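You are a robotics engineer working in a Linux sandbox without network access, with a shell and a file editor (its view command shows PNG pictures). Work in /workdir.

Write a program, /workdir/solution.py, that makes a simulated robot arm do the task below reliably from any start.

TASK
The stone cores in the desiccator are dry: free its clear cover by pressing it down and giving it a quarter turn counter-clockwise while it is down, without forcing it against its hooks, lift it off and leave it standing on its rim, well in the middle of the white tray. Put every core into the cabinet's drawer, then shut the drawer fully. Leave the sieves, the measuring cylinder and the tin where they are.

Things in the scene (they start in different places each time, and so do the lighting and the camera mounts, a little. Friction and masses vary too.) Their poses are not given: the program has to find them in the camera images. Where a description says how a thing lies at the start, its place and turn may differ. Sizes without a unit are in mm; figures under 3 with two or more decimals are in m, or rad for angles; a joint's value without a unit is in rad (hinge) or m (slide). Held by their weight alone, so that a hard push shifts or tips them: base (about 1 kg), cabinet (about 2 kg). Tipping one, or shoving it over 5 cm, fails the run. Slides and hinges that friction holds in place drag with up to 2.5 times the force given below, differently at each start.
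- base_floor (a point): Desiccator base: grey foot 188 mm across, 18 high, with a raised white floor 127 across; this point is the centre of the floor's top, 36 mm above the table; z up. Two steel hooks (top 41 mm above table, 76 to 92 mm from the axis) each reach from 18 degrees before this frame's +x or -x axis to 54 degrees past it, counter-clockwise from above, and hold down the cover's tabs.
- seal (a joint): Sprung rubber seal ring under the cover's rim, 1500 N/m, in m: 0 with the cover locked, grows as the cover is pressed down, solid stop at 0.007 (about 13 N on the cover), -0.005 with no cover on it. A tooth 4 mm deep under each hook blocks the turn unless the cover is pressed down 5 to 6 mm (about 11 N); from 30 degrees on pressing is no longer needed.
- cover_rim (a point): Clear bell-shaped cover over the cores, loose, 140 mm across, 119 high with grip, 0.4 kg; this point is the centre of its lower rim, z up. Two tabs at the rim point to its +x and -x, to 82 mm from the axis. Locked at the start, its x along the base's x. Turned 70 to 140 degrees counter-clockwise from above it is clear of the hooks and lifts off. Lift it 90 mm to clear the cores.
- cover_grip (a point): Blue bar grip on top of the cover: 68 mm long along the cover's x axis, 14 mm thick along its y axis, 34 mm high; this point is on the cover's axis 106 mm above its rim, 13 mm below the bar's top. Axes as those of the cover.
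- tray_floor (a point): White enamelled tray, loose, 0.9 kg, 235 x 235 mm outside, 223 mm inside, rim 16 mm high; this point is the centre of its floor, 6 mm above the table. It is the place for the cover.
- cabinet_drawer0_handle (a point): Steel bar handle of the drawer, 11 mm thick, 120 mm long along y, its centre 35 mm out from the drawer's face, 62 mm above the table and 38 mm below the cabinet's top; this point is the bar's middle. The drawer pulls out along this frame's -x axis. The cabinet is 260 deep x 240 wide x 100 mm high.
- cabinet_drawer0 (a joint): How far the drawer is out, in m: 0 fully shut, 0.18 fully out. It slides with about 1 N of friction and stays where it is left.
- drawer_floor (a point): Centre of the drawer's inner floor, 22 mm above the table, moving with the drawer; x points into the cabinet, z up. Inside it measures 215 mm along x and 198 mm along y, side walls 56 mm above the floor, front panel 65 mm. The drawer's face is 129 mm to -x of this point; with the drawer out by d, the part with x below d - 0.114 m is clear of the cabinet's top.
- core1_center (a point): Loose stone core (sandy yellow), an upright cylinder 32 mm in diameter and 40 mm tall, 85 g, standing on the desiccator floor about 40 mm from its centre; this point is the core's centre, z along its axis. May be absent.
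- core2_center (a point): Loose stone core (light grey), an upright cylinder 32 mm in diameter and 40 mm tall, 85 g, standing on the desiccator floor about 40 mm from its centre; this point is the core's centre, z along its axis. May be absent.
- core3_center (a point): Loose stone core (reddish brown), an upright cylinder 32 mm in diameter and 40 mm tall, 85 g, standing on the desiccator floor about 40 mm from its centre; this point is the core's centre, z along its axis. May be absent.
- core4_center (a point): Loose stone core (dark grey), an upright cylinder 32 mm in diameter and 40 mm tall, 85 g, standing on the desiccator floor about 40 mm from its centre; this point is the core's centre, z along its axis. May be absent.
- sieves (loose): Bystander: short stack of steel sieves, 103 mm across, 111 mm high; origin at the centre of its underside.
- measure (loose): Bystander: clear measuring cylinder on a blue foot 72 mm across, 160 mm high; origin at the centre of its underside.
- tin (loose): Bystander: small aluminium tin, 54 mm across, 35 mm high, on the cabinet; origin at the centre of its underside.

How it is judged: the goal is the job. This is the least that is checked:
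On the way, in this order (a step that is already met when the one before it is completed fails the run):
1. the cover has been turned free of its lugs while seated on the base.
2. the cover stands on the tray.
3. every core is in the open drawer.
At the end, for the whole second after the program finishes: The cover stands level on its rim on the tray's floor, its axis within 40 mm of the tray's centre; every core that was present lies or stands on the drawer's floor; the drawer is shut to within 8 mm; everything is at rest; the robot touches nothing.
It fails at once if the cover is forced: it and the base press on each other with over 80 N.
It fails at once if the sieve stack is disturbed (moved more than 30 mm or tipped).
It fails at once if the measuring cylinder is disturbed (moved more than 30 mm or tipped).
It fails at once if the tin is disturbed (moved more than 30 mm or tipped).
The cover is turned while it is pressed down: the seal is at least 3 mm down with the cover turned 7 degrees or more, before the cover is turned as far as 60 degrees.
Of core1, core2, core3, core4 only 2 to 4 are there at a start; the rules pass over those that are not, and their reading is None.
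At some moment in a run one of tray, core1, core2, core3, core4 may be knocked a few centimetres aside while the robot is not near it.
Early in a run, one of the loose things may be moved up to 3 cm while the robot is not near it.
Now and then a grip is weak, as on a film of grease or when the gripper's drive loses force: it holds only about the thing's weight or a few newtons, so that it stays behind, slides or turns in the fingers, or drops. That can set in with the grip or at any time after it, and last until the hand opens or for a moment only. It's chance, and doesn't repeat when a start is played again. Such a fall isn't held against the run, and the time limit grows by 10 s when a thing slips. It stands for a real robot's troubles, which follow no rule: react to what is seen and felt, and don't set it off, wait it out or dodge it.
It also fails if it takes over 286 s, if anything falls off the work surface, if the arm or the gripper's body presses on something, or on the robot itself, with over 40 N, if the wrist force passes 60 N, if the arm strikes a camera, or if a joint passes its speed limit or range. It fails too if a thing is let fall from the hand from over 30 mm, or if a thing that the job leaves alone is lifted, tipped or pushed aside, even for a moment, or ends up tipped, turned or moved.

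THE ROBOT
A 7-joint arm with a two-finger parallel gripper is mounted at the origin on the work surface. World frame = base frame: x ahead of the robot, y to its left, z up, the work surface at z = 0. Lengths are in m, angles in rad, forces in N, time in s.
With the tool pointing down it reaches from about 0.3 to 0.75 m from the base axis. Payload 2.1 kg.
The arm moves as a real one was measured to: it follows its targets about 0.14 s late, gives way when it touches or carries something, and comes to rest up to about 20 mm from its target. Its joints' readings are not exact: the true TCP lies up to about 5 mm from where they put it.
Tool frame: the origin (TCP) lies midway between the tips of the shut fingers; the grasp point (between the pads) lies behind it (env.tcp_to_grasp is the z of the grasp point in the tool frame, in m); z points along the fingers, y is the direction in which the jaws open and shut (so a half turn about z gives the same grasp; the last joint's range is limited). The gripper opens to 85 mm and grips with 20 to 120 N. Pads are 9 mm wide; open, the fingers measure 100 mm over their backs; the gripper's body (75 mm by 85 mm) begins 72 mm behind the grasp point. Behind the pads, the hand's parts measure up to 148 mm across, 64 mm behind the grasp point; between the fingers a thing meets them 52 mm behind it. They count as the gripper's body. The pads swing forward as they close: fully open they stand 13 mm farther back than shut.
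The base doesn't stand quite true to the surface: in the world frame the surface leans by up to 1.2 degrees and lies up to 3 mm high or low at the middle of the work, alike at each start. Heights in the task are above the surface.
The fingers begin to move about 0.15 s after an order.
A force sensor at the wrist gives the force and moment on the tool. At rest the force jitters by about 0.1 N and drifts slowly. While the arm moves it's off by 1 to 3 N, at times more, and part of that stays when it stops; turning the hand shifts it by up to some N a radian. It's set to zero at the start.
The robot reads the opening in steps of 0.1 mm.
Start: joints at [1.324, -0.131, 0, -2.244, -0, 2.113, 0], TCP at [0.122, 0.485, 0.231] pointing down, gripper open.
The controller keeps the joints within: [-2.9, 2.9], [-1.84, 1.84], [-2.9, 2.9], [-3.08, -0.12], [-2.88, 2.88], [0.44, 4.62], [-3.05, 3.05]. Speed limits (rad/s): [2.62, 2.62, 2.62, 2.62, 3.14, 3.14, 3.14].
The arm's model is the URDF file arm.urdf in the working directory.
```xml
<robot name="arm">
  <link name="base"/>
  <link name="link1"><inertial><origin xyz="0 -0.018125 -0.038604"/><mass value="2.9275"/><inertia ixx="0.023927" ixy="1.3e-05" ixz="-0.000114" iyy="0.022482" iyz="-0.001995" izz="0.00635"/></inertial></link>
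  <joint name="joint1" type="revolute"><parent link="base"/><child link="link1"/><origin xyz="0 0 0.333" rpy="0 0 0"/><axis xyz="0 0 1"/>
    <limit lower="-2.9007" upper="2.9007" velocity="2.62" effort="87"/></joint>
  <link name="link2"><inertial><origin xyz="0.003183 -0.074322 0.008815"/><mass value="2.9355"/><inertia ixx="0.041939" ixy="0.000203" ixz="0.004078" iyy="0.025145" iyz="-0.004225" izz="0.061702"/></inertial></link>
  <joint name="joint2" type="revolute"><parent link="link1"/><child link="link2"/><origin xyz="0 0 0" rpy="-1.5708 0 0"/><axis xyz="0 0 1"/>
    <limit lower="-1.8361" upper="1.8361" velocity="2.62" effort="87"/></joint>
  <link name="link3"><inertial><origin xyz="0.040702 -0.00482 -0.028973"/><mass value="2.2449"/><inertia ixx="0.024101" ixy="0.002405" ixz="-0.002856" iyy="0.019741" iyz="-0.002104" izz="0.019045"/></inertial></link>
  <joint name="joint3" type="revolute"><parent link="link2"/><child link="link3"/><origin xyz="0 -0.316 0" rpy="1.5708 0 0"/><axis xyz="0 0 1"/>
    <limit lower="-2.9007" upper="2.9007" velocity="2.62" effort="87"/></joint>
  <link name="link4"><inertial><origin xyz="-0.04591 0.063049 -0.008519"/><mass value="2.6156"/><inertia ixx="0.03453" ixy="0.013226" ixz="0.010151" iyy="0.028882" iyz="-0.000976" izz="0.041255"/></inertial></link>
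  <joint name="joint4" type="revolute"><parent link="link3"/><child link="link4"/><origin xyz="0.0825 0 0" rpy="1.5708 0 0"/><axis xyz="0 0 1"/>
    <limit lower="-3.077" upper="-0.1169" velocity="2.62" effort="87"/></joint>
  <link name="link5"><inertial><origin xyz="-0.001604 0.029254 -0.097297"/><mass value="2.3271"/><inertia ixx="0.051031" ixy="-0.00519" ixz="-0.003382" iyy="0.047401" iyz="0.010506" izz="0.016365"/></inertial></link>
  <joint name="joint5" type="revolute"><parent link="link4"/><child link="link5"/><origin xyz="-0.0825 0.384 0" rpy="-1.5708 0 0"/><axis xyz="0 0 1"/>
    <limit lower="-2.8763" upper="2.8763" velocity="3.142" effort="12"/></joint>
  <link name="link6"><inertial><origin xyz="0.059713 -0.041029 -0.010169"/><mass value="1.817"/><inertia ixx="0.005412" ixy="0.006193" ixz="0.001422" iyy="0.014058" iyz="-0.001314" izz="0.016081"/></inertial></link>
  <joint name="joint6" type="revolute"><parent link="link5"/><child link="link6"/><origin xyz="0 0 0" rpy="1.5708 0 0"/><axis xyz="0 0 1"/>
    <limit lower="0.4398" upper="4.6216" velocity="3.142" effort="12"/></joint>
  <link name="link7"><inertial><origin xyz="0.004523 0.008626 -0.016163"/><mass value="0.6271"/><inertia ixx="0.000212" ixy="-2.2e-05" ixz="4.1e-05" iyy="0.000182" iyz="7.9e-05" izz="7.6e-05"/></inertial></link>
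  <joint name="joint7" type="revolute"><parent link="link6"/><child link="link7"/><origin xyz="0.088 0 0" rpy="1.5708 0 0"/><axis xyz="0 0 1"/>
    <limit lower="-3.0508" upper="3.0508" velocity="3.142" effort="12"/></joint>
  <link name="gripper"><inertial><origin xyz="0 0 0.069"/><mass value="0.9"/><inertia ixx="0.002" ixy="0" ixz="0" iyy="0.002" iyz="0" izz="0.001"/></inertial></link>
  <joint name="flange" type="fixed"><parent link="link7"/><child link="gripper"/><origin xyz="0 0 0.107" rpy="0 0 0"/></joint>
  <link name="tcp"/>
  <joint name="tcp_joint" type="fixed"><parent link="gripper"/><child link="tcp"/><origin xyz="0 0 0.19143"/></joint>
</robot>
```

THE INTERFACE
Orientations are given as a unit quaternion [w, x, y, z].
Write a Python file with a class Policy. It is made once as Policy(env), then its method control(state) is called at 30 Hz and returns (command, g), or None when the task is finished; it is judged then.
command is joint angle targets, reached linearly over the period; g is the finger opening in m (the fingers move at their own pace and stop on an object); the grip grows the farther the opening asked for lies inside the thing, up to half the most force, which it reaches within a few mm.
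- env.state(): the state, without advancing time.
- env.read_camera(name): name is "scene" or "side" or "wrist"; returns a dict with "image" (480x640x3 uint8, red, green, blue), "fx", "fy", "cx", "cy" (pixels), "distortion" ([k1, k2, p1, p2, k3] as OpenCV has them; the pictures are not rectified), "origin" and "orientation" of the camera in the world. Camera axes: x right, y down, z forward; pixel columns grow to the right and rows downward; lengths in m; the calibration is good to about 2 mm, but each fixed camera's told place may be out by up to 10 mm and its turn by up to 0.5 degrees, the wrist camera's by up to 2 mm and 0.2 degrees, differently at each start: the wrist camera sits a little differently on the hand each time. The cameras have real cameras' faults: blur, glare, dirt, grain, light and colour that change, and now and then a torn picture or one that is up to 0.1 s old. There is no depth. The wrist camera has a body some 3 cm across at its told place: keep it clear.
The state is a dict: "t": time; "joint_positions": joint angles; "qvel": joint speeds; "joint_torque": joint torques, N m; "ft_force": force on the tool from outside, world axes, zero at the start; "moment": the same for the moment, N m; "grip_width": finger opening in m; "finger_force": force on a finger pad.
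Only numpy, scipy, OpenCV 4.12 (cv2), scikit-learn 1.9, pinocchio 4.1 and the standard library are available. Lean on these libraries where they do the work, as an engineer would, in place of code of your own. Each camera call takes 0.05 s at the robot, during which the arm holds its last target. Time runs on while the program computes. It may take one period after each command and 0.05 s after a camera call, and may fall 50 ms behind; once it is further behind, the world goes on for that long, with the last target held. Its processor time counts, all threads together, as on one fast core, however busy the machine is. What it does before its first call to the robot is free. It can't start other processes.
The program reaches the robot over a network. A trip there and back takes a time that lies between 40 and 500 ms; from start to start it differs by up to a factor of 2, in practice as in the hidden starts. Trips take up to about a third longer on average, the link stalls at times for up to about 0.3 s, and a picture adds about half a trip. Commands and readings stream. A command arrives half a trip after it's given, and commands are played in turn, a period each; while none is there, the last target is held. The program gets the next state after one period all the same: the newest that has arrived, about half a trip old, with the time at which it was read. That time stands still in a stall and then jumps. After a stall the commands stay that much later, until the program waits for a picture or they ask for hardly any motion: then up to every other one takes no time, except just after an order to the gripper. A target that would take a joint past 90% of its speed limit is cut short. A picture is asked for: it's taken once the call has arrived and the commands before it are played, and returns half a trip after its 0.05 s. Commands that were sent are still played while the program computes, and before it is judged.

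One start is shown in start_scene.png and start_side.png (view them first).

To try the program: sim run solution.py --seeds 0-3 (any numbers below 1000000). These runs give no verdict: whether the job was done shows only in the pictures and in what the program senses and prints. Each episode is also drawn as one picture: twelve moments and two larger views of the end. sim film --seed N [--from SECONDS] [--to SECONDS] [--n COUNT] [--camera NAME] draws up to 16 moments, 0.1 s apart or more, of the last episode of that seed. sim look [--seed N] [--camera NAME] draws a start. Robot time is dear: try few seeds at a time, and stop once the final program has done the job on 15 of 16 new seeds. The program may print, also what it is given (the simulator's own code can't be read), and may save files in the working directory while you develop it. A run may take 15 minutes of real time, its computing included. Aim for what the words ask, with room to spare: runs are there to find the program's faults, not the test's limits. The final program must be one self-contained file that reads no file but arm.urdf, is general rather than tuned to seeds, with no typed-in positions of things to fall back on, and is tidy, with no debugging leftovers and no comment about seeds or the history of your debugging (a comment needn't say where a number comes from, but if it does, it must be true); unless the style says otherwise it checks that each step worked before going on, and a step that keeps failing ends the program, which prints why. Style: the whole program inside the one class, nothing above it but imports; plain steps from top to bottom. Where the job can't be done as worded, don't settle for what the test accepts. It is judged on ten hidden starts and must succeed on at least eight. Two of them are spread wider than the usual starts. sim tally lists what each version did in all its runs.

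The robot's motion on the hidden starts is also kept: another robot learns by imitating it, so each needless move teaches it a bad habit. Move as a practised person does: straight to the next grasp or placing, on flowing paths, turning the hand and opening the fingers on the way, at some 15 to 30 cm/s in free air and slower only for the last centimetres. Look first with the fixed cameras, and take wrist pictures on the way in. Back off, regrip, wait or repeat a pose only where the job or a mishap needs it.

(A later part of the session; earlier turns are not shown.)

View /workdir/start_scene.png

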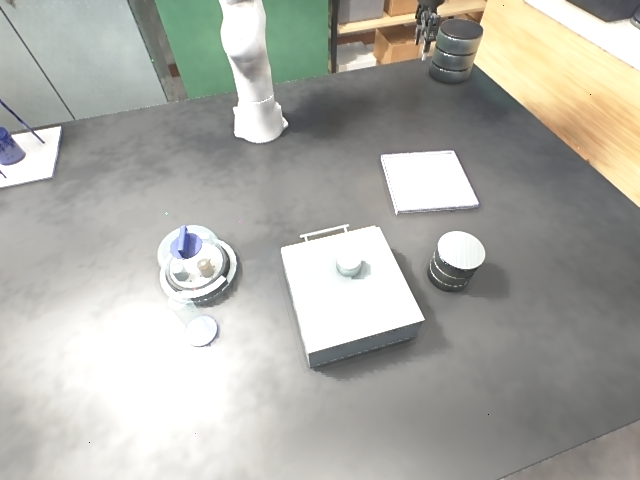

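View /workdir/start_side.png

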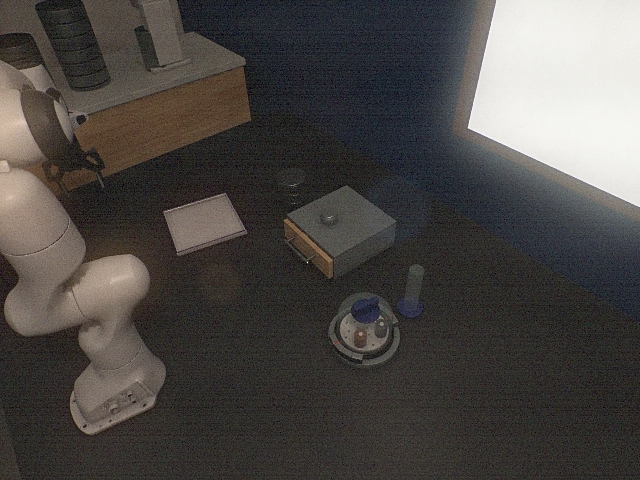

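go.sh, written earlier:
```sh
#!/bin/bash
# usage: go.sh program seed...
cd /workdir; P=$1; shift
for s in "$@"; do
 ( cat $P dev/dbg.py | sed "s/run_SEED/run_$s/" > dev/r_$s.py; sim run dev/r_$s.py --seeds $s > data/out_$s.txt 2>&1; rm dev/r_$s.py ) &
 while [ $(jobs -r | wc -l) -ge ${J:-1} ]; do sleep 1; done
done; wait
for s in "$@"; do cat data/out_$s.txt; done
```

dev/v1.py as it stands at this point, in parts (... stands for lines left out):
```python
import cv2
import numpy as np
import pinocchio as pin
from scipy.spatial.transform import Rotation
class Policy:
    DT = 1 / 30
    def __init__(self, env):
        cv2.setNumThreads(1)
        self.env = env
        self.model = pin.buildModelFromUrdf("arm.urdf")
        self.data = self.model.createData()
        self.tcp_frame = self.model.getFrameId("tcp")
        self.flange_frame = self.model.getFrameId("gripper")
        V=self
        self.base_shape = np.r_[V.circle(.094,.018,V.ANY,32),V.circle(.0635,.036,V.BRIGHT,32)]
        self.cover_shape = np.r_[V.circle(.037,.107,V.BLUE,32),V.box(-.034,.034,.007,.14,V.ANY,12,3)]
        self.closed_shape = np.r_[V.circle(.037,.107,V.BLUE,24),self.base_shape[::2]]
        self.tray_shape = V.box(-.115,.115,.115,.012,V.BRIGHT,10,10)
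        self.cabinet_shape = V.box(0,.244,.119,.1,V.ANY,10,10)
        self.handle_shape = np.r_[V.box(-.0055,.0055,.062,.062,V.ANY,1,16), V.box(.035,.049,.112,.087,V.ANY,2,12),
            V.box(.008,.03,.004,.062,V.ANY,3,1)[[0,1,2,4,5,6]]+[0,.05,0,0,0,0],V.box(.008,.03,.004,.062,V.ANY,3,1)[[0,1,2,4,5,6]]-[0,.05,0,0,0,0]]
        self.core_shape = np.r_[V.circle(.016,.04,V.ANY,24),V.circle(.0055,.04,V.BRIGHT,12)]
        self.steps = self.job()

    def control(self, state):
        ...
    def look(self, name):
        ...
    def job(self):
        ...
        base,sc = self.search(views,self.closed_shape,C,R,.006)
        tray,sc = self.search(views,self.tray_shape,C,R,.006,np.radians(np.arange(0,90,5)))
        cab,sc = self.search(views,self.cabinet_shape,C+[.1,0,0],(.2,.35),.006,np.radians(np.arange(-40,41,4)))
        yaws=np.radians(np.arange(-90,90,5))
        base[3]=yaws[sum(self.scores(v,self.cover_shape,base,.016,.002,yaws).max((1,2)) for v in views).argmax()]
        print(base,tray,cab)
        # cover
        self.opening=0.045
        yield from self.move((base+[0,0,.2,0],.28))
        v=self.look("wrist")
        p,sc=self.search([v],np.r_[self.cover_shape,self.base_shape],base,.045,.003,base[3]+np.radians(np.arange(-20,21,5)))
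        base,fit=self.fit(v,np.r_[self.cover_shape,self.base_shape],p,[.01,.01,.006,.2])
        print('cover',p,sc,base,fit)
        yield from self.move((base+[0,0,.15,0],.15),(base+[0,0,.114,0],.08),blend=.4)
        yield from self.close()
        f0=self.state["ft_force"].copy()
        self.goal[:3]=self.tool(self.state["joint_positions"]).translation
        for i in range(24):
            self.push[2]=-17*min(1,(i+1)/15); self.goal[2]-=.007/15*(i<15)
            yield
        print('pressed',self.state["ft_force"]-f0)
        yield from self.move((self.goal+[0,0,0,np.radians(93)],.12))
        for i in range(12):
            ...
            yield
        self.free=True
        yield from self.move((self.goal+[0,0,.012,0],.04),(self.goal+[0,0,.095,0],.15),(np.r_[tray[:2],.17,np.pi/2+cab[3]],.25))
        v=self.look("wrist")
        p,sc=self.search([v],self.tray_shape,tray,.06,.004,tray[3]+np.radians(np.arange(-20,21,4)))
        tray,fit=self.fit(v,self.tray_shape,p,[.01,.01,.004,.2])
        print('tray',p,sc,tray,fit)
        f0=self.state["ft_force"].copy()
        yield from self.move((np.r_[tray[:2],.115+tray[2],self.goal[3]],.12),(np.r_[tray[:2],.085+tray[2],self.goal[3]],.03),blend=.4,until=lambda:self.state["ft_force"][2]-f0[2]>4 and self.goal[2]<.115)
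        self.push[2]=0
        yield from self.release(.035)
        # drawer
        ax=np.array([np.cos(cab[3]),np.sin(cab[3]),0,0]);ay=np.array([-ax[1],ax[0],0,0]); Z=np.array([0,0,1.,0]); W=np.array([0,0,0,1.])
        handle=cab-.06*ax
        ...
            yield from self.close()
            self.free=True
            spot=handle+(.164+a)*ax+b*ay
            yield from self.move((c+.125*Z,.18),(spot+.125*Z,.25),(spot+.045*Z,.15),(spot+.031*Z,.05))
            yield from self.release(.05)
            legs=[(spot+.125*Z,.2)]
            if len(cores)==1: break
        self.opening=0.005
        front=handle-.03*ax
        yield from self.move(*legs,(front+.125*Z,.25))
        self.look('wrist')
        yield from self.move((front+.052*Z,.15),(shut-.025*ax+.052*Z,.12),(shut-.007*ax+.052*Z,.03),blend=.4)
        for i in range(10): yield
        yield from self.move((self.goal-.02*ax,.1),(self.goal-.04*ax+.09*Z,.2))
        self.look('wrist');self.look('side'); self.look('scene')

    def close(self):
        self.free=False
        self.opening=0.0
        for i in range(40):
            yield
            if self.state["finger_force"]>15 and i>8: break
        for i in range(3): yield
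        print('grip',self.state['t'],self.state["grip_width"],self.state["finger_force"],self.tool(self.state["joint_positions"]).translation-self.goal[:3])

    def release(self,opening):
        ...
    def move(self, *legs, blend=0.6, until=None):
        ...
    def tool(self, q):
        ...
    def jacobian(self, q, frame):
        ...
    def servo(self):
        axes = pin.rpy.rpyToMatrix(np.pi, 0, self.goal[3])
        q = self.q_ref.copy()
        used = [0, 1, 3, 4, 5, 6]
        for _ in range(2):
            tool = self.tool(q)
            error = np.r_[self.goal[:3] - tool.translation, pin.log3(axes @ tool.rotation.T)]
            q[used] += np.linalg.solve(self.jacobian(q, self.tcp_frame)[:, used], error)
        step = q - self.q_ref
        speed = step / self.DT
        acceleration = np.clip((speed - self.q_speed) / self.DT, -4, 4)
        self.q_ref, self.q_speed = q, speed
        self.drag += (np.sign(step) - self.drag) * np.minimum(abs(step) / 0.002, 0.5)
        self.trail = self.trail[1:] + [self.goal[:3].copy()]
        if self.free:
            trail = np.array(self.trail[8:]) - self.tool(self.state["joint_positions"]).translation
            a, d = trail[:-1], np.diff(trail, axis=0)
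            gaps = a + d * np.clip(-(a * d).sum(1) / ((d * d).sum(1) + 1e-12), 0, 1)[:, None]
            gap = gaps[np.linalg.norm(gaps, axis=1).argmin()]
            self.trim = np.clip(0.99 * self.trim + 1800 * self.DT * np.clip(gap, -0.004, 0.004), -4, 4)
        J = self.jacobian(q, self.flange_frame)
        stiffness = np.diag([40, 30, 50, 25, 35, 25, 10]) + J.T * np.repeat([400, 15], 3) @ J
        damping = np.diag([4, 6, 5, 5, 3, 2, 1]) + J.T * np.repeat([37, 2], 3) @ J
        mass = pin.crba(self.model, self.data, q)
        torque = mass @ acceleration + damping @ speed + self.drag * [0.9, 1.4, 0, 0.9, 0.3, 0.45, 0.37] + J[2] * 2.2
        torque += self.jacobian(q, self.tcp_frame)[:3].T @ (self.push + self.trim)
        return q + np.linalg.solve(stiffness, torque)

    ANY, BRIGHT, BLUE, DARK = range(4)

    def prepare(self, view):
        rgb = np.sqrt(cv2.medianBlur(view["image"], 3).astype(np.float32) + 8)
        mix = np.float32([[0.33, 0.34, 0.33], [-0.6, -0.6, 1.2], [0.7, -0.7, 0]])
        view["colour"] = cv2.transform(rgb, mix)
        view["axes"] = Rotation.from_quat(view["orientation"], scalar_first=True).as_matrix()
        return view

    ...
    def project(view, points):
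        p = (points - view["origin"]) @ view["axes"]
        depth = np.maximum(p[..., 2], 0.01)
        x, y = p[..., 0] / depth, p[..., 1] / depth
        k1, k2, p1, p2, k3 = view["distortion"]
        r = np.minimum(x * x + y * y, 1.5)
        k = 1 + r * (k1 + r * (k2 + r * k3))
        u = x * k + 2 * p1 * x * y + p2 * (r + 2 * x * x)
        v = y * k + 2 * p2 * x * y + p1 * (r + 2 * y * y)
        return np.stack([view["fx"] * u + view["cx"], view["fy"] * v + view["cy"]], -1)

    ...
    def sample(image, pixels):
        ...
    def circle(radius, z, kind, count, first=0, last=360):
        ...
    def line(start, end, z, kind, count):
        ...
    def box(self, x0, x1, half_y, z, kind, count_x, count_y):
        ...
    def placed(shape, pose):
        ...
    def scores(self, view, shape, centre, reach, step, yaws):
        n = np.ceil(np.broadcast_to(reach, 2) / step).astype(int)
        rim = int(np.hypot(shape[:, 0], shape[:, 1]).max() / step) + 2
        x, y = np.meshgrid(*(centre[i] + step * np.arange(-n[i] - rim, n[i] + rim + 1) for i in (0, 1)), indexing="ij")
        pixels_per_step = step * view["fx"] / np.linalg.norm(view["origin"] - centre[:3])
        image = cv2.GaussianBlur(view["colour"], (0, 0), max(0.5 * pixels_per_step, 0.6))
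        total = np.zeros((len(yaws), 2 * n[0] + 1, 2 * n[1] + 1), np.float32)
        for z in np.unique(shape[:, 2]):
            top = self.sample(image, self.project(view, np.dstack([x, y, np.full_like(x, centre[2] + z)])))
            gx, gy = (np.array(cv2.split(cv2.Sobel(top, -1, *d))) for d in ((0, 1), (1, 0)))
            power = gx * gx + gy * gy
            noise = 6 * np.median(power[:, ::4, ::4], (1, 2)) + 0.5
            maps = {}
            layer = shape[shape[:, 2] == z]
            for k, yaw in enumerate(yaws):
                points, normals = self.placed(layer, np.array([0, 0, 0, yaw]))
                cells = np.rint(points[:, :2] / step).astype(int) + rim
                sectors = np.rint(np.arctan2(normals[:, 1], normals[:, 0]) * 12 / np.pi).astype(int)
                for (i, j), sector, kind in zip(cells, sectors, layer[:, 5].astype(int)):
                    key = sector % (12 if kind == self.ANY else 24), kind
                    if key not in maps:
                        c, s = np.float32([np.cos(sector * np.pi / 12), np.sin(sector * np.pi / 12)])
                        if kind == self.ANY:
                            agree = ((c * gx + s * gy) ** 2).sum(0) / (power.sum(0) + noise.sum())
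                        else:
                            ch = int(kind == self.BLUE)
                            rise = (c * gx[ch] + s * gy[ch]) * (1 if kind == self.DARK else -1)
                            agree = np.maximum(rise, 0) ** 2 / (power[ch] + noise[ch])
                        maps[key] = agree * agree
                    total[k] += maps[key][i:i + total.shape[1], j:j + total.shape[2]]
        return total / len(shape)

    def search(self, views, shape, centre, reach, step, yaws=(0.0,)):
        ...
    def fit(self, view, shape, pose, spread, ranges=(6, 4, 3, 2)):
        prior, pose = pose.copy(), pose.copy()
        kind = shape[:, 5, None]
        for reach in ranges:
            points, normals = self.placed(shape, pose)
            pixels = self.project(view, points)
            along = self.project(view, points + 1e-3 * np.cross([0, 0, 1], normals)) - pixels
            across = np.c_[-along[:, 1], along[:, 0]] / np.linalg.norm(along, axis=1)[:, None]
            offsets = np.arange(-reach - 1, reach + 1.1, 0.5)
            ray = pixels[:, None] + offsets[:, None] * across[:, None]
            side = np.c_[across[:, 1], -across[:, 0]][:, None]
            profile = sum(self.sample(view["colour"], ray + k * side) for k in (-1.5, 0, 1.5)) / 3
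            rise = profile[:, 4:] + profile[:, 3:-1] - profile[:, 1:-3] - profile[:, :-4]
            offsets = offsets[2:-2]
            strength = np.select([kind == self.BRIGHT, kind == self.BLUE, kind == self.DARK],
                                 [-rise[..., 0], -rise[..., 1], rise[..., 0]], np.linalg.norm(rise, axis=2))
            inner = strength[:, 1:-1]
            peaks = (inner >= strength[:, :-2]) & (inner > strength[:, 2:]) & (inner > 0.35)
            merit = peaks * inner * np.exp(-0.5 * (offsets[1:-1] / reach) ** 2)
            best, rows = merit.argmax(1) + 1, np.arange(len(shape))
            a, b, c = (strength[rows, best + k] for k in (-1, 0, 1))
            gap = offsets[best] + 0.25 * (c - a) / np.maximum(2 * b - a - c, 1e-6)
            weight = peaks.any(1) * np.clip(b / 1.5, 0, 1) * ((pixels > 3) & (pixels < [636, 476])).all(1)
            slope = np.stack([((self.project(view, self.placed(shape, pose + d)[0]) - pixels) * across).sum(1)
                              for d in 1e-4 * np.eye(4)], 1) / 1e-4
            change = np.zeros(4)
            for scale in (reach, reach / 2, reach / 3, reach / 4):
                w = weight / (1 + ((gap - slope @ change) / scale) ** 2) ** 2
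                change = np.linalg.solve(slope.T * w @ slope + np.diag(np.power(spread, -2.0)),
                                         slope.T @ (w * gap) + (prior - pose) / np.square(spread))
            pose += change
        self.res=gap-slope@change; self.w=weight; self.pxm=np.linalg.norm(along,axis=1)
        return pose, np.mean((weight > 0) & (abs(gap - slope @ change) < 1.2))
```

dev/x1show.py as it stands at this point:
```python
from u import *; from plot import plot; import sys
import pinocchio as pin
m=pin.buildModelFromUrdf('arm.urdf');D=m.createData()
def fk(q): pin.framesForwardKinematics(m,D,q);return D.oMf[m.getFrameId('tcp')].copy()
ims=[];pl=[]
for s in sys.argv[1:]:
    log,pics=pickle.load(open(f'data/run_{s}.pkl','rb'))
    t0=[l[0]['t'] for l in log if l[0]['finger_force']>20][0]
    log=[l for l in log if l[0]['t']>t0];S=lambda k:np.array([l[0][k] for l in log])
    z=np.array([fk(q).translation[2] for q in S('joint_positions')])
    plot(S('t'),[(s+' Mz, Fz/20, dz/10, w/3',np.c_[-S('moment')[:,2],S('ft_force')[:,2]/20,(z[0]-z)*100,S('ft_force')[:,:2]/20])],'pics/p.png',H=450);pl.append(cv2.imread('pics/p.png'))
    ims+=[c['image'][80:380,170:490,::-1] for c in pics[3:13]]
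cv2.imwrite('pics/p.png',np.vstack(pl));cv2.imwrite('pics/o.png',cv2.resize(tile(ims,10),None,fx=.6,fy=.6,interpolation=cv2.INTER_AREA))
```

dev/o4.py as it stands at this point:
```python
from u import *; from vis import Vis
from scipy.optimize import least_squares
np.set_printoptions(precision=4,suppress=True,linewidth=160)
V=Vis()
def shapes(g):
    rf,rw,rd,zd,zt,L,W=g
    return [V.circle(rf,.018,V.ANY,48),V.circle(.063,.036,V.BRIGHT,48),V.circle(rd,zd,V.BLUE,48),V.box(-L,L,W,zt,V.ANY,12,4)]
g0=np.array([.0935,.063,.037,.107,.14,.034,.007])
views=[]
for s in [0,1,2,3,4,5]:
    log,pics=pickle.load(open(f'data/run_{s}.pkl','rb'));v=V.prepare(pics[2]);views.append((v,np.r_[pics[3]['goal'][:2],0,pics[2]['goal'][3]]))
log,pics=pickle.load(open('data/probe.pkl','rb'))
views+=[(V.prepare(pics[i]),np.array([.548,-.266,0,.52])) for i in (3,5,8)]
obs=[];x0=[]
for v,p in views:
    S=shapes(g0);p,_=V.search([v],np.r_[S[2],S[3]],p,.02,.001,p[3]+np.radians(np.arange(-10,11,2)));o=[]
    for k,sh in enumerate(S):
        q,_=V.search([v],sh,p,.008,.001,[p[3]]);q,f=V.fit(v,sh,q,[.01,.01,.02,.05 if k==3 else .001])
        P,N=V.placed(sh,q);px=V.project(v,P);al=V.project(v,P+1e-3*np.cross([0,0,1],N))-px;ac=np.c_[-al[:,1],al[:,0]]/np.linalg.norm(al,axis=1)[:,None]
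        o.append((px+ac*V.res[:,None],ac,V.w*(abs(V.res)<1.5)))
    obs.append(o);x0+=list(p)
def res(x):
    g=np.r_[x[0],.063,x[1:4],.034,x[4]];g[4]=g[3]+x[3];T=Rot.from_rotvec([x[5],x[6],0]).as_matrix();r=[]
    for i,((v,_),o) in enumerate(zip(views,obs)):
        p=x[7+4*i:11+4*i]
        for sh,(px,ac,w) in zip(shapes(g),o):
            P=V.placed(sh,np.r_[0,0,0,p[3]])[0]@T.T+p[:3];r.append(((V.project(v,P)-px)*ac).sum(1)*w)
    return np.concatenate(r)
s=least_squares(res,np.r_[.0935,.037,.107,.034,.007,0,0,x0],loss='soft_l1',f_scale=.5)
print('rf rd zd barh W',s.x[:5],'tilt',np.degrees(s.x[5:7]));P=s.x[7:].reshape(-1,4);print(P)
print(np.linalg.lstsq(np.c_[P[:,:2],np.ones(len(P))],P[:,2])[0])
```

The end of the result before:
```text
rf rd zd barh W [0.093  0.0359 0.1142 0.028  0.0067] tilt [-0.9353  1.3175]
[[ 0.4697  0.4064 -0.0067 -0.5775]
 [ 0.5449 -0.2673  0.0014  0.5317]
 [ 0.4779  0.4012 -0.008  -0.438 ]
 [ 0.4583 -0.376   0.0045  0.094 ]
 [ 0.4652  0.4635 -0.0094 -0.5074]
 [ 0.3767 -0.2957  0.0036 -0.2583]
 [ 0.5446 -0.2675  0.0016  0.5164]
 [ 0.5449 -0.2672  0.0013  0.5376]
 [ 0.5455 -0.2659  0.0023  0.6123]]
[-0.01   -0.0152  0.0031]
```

```bash
cd /workdir; sed -i 's/T=Rot.from_rotvec(\[x\[5\],x\[6\],0\])/T=Rot.from_rotvec([x[5],.012+1e-9*x[6],0])/' dev/o4.py; python dev/o4.py | head -1
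python - <<'E'
s=open('dev/v1.py').read()
# table frame
s=s.replace('''        V=self
''','''        V=self
        self.table = pin.SE3(pin.exp3(np.array([-0.0155, 0.012, 0])), np.array([0, 0, 0.004]))
        self.model.jointPlacements[1] = self.table.inverse() * self.model.jointPlacements[1]
        ends=[]
        for half in (0,np.pi):
            for a,y in ((-9,-.0146),(45,.0146)):
                sh=V.line((.077,y),(.091,y),.041,V.ANY,6); P,N=V.placed(sh,np.r_[0,0,0,half+np.radians(a)]); ends.append(np.c_[P,N[:,:2],sh[:,5]])
            sh=V.box(.079,.0885,.0032,.041,V.RED,3,2); P,N=V.placed(sh,np.r_[0,0,0,half]); ends.append(np.c_[P,N[:,:2],sh[:,5]])
        self.hook_shape=np.vstack(ends)
''')
s=s.replace('''view["axes"] = Rotation.from_quat(view["orientation"], scalar_first=True).as_matrix()''','''view["axes"] = self.table.rotation.T @ Rotation.from_quat(view["orientation"], scalar_first=True).as_matrix()
        view["eye"] = self.table.actInv(view["origin"])''').replace('points - view["origin"]','points - view["eye"]').replace('norm(view["origin"]','norm(view["eye"]')
s=s.replace("ANY, BRIGHT, BLUE, DARK = range(4)","BRIGHT, BLUE, RED, ANY = range(4)").replace("ch = int(kind == self.BLUE)","ch = kind").replace("* (1 if kind == self.DARK else -1)","* -1").replace("kind == self.DARK],","kind == self.RED],").replace("rise[..., 0]], np","-rise[..., 2]], np")
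s=s.replace("circle(.094,.018","circle(.093,.018").replace(".0635,.036",".063,.036").replace(".037,.107",".0356,.117").replace(".007,.14,",".0067,.145,")
s=s.replace("base+[0,0,.114,0]","base+[0,0,.121,0]").replace("base+[0,0,.15,0]","base+[0,0,.155,0]")
s=s.replace('''        self.opening=0.0
        for i in range(40):
            yield
''','''        self.opening=0.0
        F=[];M=[]
        for i in range(40):
            yield
            if 2<i<8: F.append(self.state["ft_force"]);M.append(self.state["moment"]); self.tare=np.median(F,0); self.tareM=np.median(M,0)
''')
s=s.replace('''np.array(self.trail[8:])''','np.array(self.trail[8:])')
a=s.index('        f0=self.state["ft_force"].copy()\n        self.goal[:3]');b=s.index("    def close(self)")
s=s[:a]+'''        self.goal[:3]=self.tool(self.state["joint_positions"]).translation; self.trim[:]=0
        F=lambda:(self.state["ft_force"]-self.tare)
        top=self.goal[2]+max(0,F()[2]-3.5)/1500
        D=lambda:top-self.tool(self.state["joint_positions"]).translation[2]
        print('tare',self.tare,'F0',F())
        recent=[0]*7
        for i in range(75):
            short=min(max(1500*(.0047-D()),9.2-F()[2]),12-F()[2])
            if short<.15: break
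            more=np.clip(.3*(short+.15-.8*sum(recent)),0,.7)
            recent=recent[1:]+[more]
            self.push[2]-=more; self.goal[2]-=more/2200
            self.push[:2]+=.06*F()[:2]
            yield
        self.push[2]+=1.5
        print('pressed n',i,'D %.2f'%(D()*1e3),F(),self.state["moment"]-self.tareM)
        turned=0
        for k in range(4):
            stroke=np.radians(45) if turned<np.radians(32) else np.radians(92)-turned
            yield from self.move((self.goal+[0,0,0,stroke],.37),blend=.1)
            for i in range(4): yield
            v=self.look('wrist')
            yaws=self.goal[3]-np.radians(np.arange(-6,130,2))
            t0=time.process_time()
            p,sc=self.search([v],self.hook_shape,base,.006,.0012,yaws)
            m=self.total.max((1,2));j=m.argmax();m[max(0,j-3):j+4]=0
            turned=self.goal[3]-p[3]
            print('stroke %.0f turned %.0f score %.2f/%.2f'%(np.degrees(stroke),np.degrees(turned),sc,m.max()),'D %.2f'%(D()*1e3),F(),self.state['grip_width'],self.state['finger_force'],(p-base)[:2],time.process_time()-t0)
            if turned>np.radians(80) or abs(self.q_ref[6])>2.0: break
            if turned>np.radians(32) and not hasattr(self,'eased'):
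                self.eased=1
                self.push[2]+=3

'''+s[b:]
open('dev/x2.py','w').write(s)
s=open('dev/x1show.py').read()
s=s.replace("pics[3:13]","(pics[3:6]+pics[2:3]*3)[:3]").replace("cv2.resize(tile(ims,10),None,fx=.6,fy=.6,interpolation=cv2.INTER_AREA)","tile(ims,6)").replace("H=450","H=250")
open('dev/x1show.py','w').write(s)
E
J=4 dev/go.sh dev/x2.py 0 1 2 3 4 5 6 7 | grep -v -e drawn -e '1 run' -e printed; python dev/x1show.py 0 1 2 3 4 5 6 7
```

View /workdir/pics/o.png

View /workdir/pics/p.png

```text
rf rd zd barh W [0.0931 0.0356 0.1167 0.0277 0.0065] tilt [-0.8496 29.6124]
seed 0: ran (8.96 s, 0.09 s of it while the program computed)
  peaks (forces smoothed over 0.04 s; joint_speed as a share of its limit): {'wrist_N': 10.23, 'joint_speed': 0.85}
    [ 0.464   0.414   0.     -0.6109] [ 0.392  -0.306   0.      0.2618] [ 0.564  -0.012   0.      0.0698]
    cover [ 0.47    0.408   0.     -0.6109] 0.5410001 [ 0.4712  0.4068 -0.0015 -0.5703] 0.5634920634920635
    grip 3.9083 0.011524 61.28050243786802 [ 0.001  -0.0001 -0.0008]
    tare [ 1.7229 -4.1646 -0.1246] F0 [-1.7047 -1.1461  3.3802]
    pressed n 38 D 4.63 [-0.1378  0.0472 10.0935] [ 0.0103  0.1175 -0.0212]
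    stroke 45 turned 10 score 0.36/0.19 D 4.54 [ 0.5846  2.5168 10.0874] 0.011524 63.66801803174894 [0. 0.] 0.03296269900000004
    stroke 45 turned 10 score 0.42/0.18 D 4.54 [-1.3223  4.3182  9.9101] 0.011524 63.64964571548626 [-0.0012 -0.0012] 0.027354993999999966
    stroke 45 turned 10 score 0.38/0.19 D 4.54 [-3.0763  3.987  10.0431] 0.011524 63.66302731039468 [ 0.0012 -0.0024] 0.015007779999999915
    stroke 45 turned 10 score 0.41/0.23 D 4.53 [-4.8368  3.1189  9.9353] 0.011524 63.661607101676054 [ 0.0024 -0.0012] 0.014206890999999944
seed 1: ran (9.57 s, 0.1 s of it while the program computed)
  peaks (forces smoothed over 0.04 s; joint_speed as a share of its limit): {'wrist_N': 10.24, 'joint_speed': 0.85}
    [ 0.548  -0.27    0.      0.5236] [0.47   0.324  0.     1.4835] [0.606 0.066 0.    0.   ]
    cover [ 0.545  -0.267   0.      0.6109] 0.69612014 [ 0.5453 -0.2676 -0.0002  0.5383] 0.8095238095238095
    grip 5.7833 0.01139 60.958288500260096 [ 0.0022  0.0007 -0.0006]
    tare [-1.4345 -0.128   0.1597] F0 [-2.1361  0.9786  3.3558]
    pressed n 36 D 4.62 [ 0.0282 -0.1926 10.0521] [-0.182  -0.113  -0.0209]
    stroke 45 turned 8 score 0.46/0.19 D 4.65 [1.3404 0.7135 9.7077] 0.01139 63.21463838685304 [0. 0.] 0.01383514100000005
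    stroke 45 turned 8 score 0.39/0.36 D 4.66 [ 2.0801  2.3143 10.043 ] 0.01139 63.231764669526456 [0.0024 0.    ] 0.01592524900000003
seed 2: ran (9.12 s, 0.16 s of it while the program computed)
  peaks (forces smoothed over 0.04 s; joint_speed as a share of its limit): {'wrist_N': 10.21, 'joint_speed': 0.85}
    [ 0.488   0.408   0.     -0.4363] [ 0.416  -0.408   0.      0.7854] [0.672 0.042 0.    0.   ]
    cover [ 0.479   0.402   0.     -0.4363] 0.6625094 [ 0.4787  0.4014 -0.0008 -0.4681] 0.7619047619047619
    grip 4.0333 0.011524 61.167860912464675 [ 0.0007  0.0013 -0.0004]
    tare [-0.9483 -0.516   0.213 ] F0 [-1.5275 -2.5855  4.0014]
    pressed n 38 D 4.61 [-0.0486  0.5134 10.0406] [-0.081   0.1163 -0.0505]
    stroke 45 turned 12 score 0.46/0.22 D 4.55 [-0.0291 -0.1576  9.9678] 0.011524 63.09619391045999 [0.     0.0012] 0.028154891000000015
    stroke 45 turned 16 score 0.45/0.22 D 4.52 [ 0.8091 -0.0934  9.5516] 0.011524 62.87475163349882 [0.0012 0.    ] 0.02613149800000003
    stroke 45 turned 22 score 0.50/0.20 D 4.52 [ 1.5756  0.7673 10.1265] 0.011524 62.93652151885908 [0. 0.] 0.025583415000000054
    stroke 45 turned 44 score 0.71/0.23 D 4.52 [0.5652 1.1548 9.5382] 0.011524 62.93890353335428 [0.0012 0.    ] 0.03080725299999998
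seed 3: ran (9.86 s, 0.15 s of it while the program computed)
  peaks (forces smoothed over 0.04 s; joint_speed as a share of its limit): {'wrist_N': 10.13, 'joint_speed': 0.85}
    [ 0.464  -0.378   0.      0.0873] [0.374  0.258  0.     1.3963] [0.57  0.072 0.    0.   ]
    cover [ 0.458  -0.375   0.      0.0873] 0.6990967 [ 0.4586 -0.376   0.0001  0.0945] 0.7777777777777778
    grip 6.0583 0.01139 60.907282889820635 [ 0.0017 -0.0014 -0.0004]
    tare [ 0.2768 -0.7328 -0.2147] F0 [-1.2906  1.5955  4.1783]
    pressed n 35 D 4.63 [-0.1337 -0.1881 10.0041] [-0.2944 -0.0922  0.0179]
    stroke 45 turned 8 score 0.49/0.39 D 4.72 [ 0.1903  0.5972 10.3538] 0.01139 62.41540173359681 [ 0.     -0.0012] 0.019863490999999955
    stroke 45 turned 24 score 0.47/0.21 D 4.71 [-0.1679  1.0512  9.7644] 0.01139 62.543511392468645 [-0.0012 -0.0024] 0.0157819520000001
seed 4: ran (8.58 s, 0.12 s of it while the program computed)
  peaks (forces smoothed over 0.04 s; joint_speed as a share of its limit): {'wrist_N': 11.08, 'joint_speed': 0.85}
    [ 0.458   0.462   0.     -0.5236] [ 0.476  -0.252   0.      1.0472] [ 0.624 -0.024  0.     0.   ]
    cover [ 0.464   0.465   0.     -0.5236] 0.7127255 [ 0.466   0.4638 -0.0022 -0.4695] 0.8095238095238095
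    grip 3.9 0.011524 61.51517932768911 [ 0.0014 -0.0001 -0.0004]
    tare [1.245  2.4146 0.2648] F0 [-0.8518 -0.7862  3.0459]
    pressed n 22 D 4.92 [-0.3975  1.3958  9.4201] [ 0.3411  0.1415 -0.1187]
    stroke 45 turned 10 score 0.37/0.31 D 5.78 [-1.61    0.3802  9.7495] 0.011524 67.16928005218506 [ 0.0012 -0.006 ] 0.012992516000000065
    stroke 45 turned 0 score 0.39/0.36 D 5.73 [-1.2747 -1.5833  9.076 ] 0.011524 68.20303880609572 [-0.0072  0.0024] 0.016005793000000046
    stroke 45 turned 8 score 0.38/0.32 D 5.72 [-0.3742 -2.6624  9.2323] 0.011524 68.88076387345791 [ 0.0036 -0.0024] 0.016356190999999964
    stroke 45 turned 8 score 0.38/0.20 D 5.93 [ 1.0019 -2.2194  9.1302] 0.011524 69.01403607800603 [ 0.0036 -0.0012] 0.017843257
seed 5: ran (10.09 s, 0.07 s of it while the program computed)
  peaks (forces smoothed over 0.04 s; joint_speed as a share of its limit): {'wrist_N': 10.57, 'joint_speed': 0.85}
    [ 0.38   -0.3     0.     -0.2618] [0.458  0.426  0.     0.6981] [ 0.612 -0.018  0.     0.   ]
    cover [ 0.377  -0.294   0.     -0.2618] 0.71047825 [ 0.377  -0.2955 -0.0004 -0.2524] 0.8174603174603174
    grip 5.6417 0.011524 61.06918750992918 [ 0.0019 -0.0011 -0.001 ]
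    tare [ 1.7486 -0.7909 -0.1186] F0 [-1.0706  0.2372  3.4931]
    pressed n 37 D 4.63 [-0.1632  0.015  10.4012] [-0.1902  0.0132 -0.0213]
    stroke 45 turned 8 score 0.43/0.30 D 4.63 [-0.1928  0.838  10.5751] 0.011524 63.1625389913097 [ 0.     -0.0024] 0.014759595000000014
    stroke 45 turned 6 score 0.42/0.21 D 4.63 [-1.0193  1.0699 10.4246] 0.011524 63.1075729674194 [ 0.0012 -0.0012] 0.025216499999999975
    stroke 45 turned 38 score 0.52/0.25 D 4.73 [-1.5807  0.6231 10.7198] 0.011524 63.12488084432431 [ 0.0012 -0.0036] 0.026912828000000055
seed 6: ran (8.52 s, 0.08 s of it while the program computed)
  peaks (forces smoothed over 0.04 s; joint_speed as a share of its limit): {'wrist_N': 9.7, 'joint_speed': 0.85}
    [ 0.566   0.246   0.     -0.0873] [ 0.5    -0.36    0.      0.1745] [ 0.624  -0.006   0.     -0.0698]
    cover [ 0.557   0.243   0.     -0.0873] 0.59726125 [ 0.556   0.243   0.0016 -0.1185] 0.753968253968254
    grip 4.5333 0.011256 60.82437218508858 [ 0.0018  0.0009 -0.0005]
    tare [ 0.9178 -1.808  -0.098 ] F0 [-1.7782 -1.458   4.0908]
    pressed n 22 D 15.59 [-1.1199  0.7395 10.3132] [-0.0313  0.34   -0.0716]
    stroke 45 turned 30 score 0.37/0.29 D 15.42 [-0.3975  1.1876  9.8369] 0.012462 65.81948929602731 [ 0.     -0.0036] 0.028400553999999967
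    stroke 45 turned 48 score 0.52/0.24 D 15.40 [-1.5625  1.5729  9.5022] 0.012462 65.61828228187892 [ 0.     -0.0012] 0.02403969100000003
    stroke 44 turned 86 score 0.55/0.22 D 14.49 [-3.3344  1.6288  8.3387] 0.012462 62.9489653832897 [ 0.0012 -0.0012] 0.02859450699999999
seed 7: ran (10.31 s, 0.07 s of it while the program computed)
  peaks (forces smoothed over 0.04 s; joint_speed as a share of its limit): {'wrist_N': 9.73, 'joint_speed': 0.85}
    [ 0.536  -0.348   0.     -0.3491] [0.5    0.414  0.     0.9599] [ 0.594  -0.018   0.     -0.0698]
    cover [ 0.533  -0.354   0.     -0.3491] 0.6660234 [ 0.5345 -0.3544 -0.0004 -0.3272] 0.8015873015873016
    grip 5.95 0.01139 60.96262047604341 [ 0.0016 -0.0004 -0.0001]
    tare [-0.5495 -1.3591 -0.1213] F0 [-1.8505  2.1347  3.7789]
    pressed n 35 D 4.63 [-0.03   -0.3141 10.0798] [-0.3297  0.0763 -0.0101]
    stroke 45 turned 14 score 0.49/0.25 D 4.59 [1.0102 0.8145 9.8037] 0.01139 62.88797807414085 [ 0.     -0.0012] 0.028559502000000014
    stroke 45 turned 12 score 0.51/0.22 D 4.60 [1.1534 1.1643 9.4018] 0.01139 63.05461960562752 [0.0012 0.    ] 0.014633061000000058
    stroke 45 turned 42 score 0.74/0.22 D 4.61 [0.3656 2.4204 9.8332] 0.01139 63.06389215032141 [ 0.0012 -0.0012] 0.015650947000000137
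```

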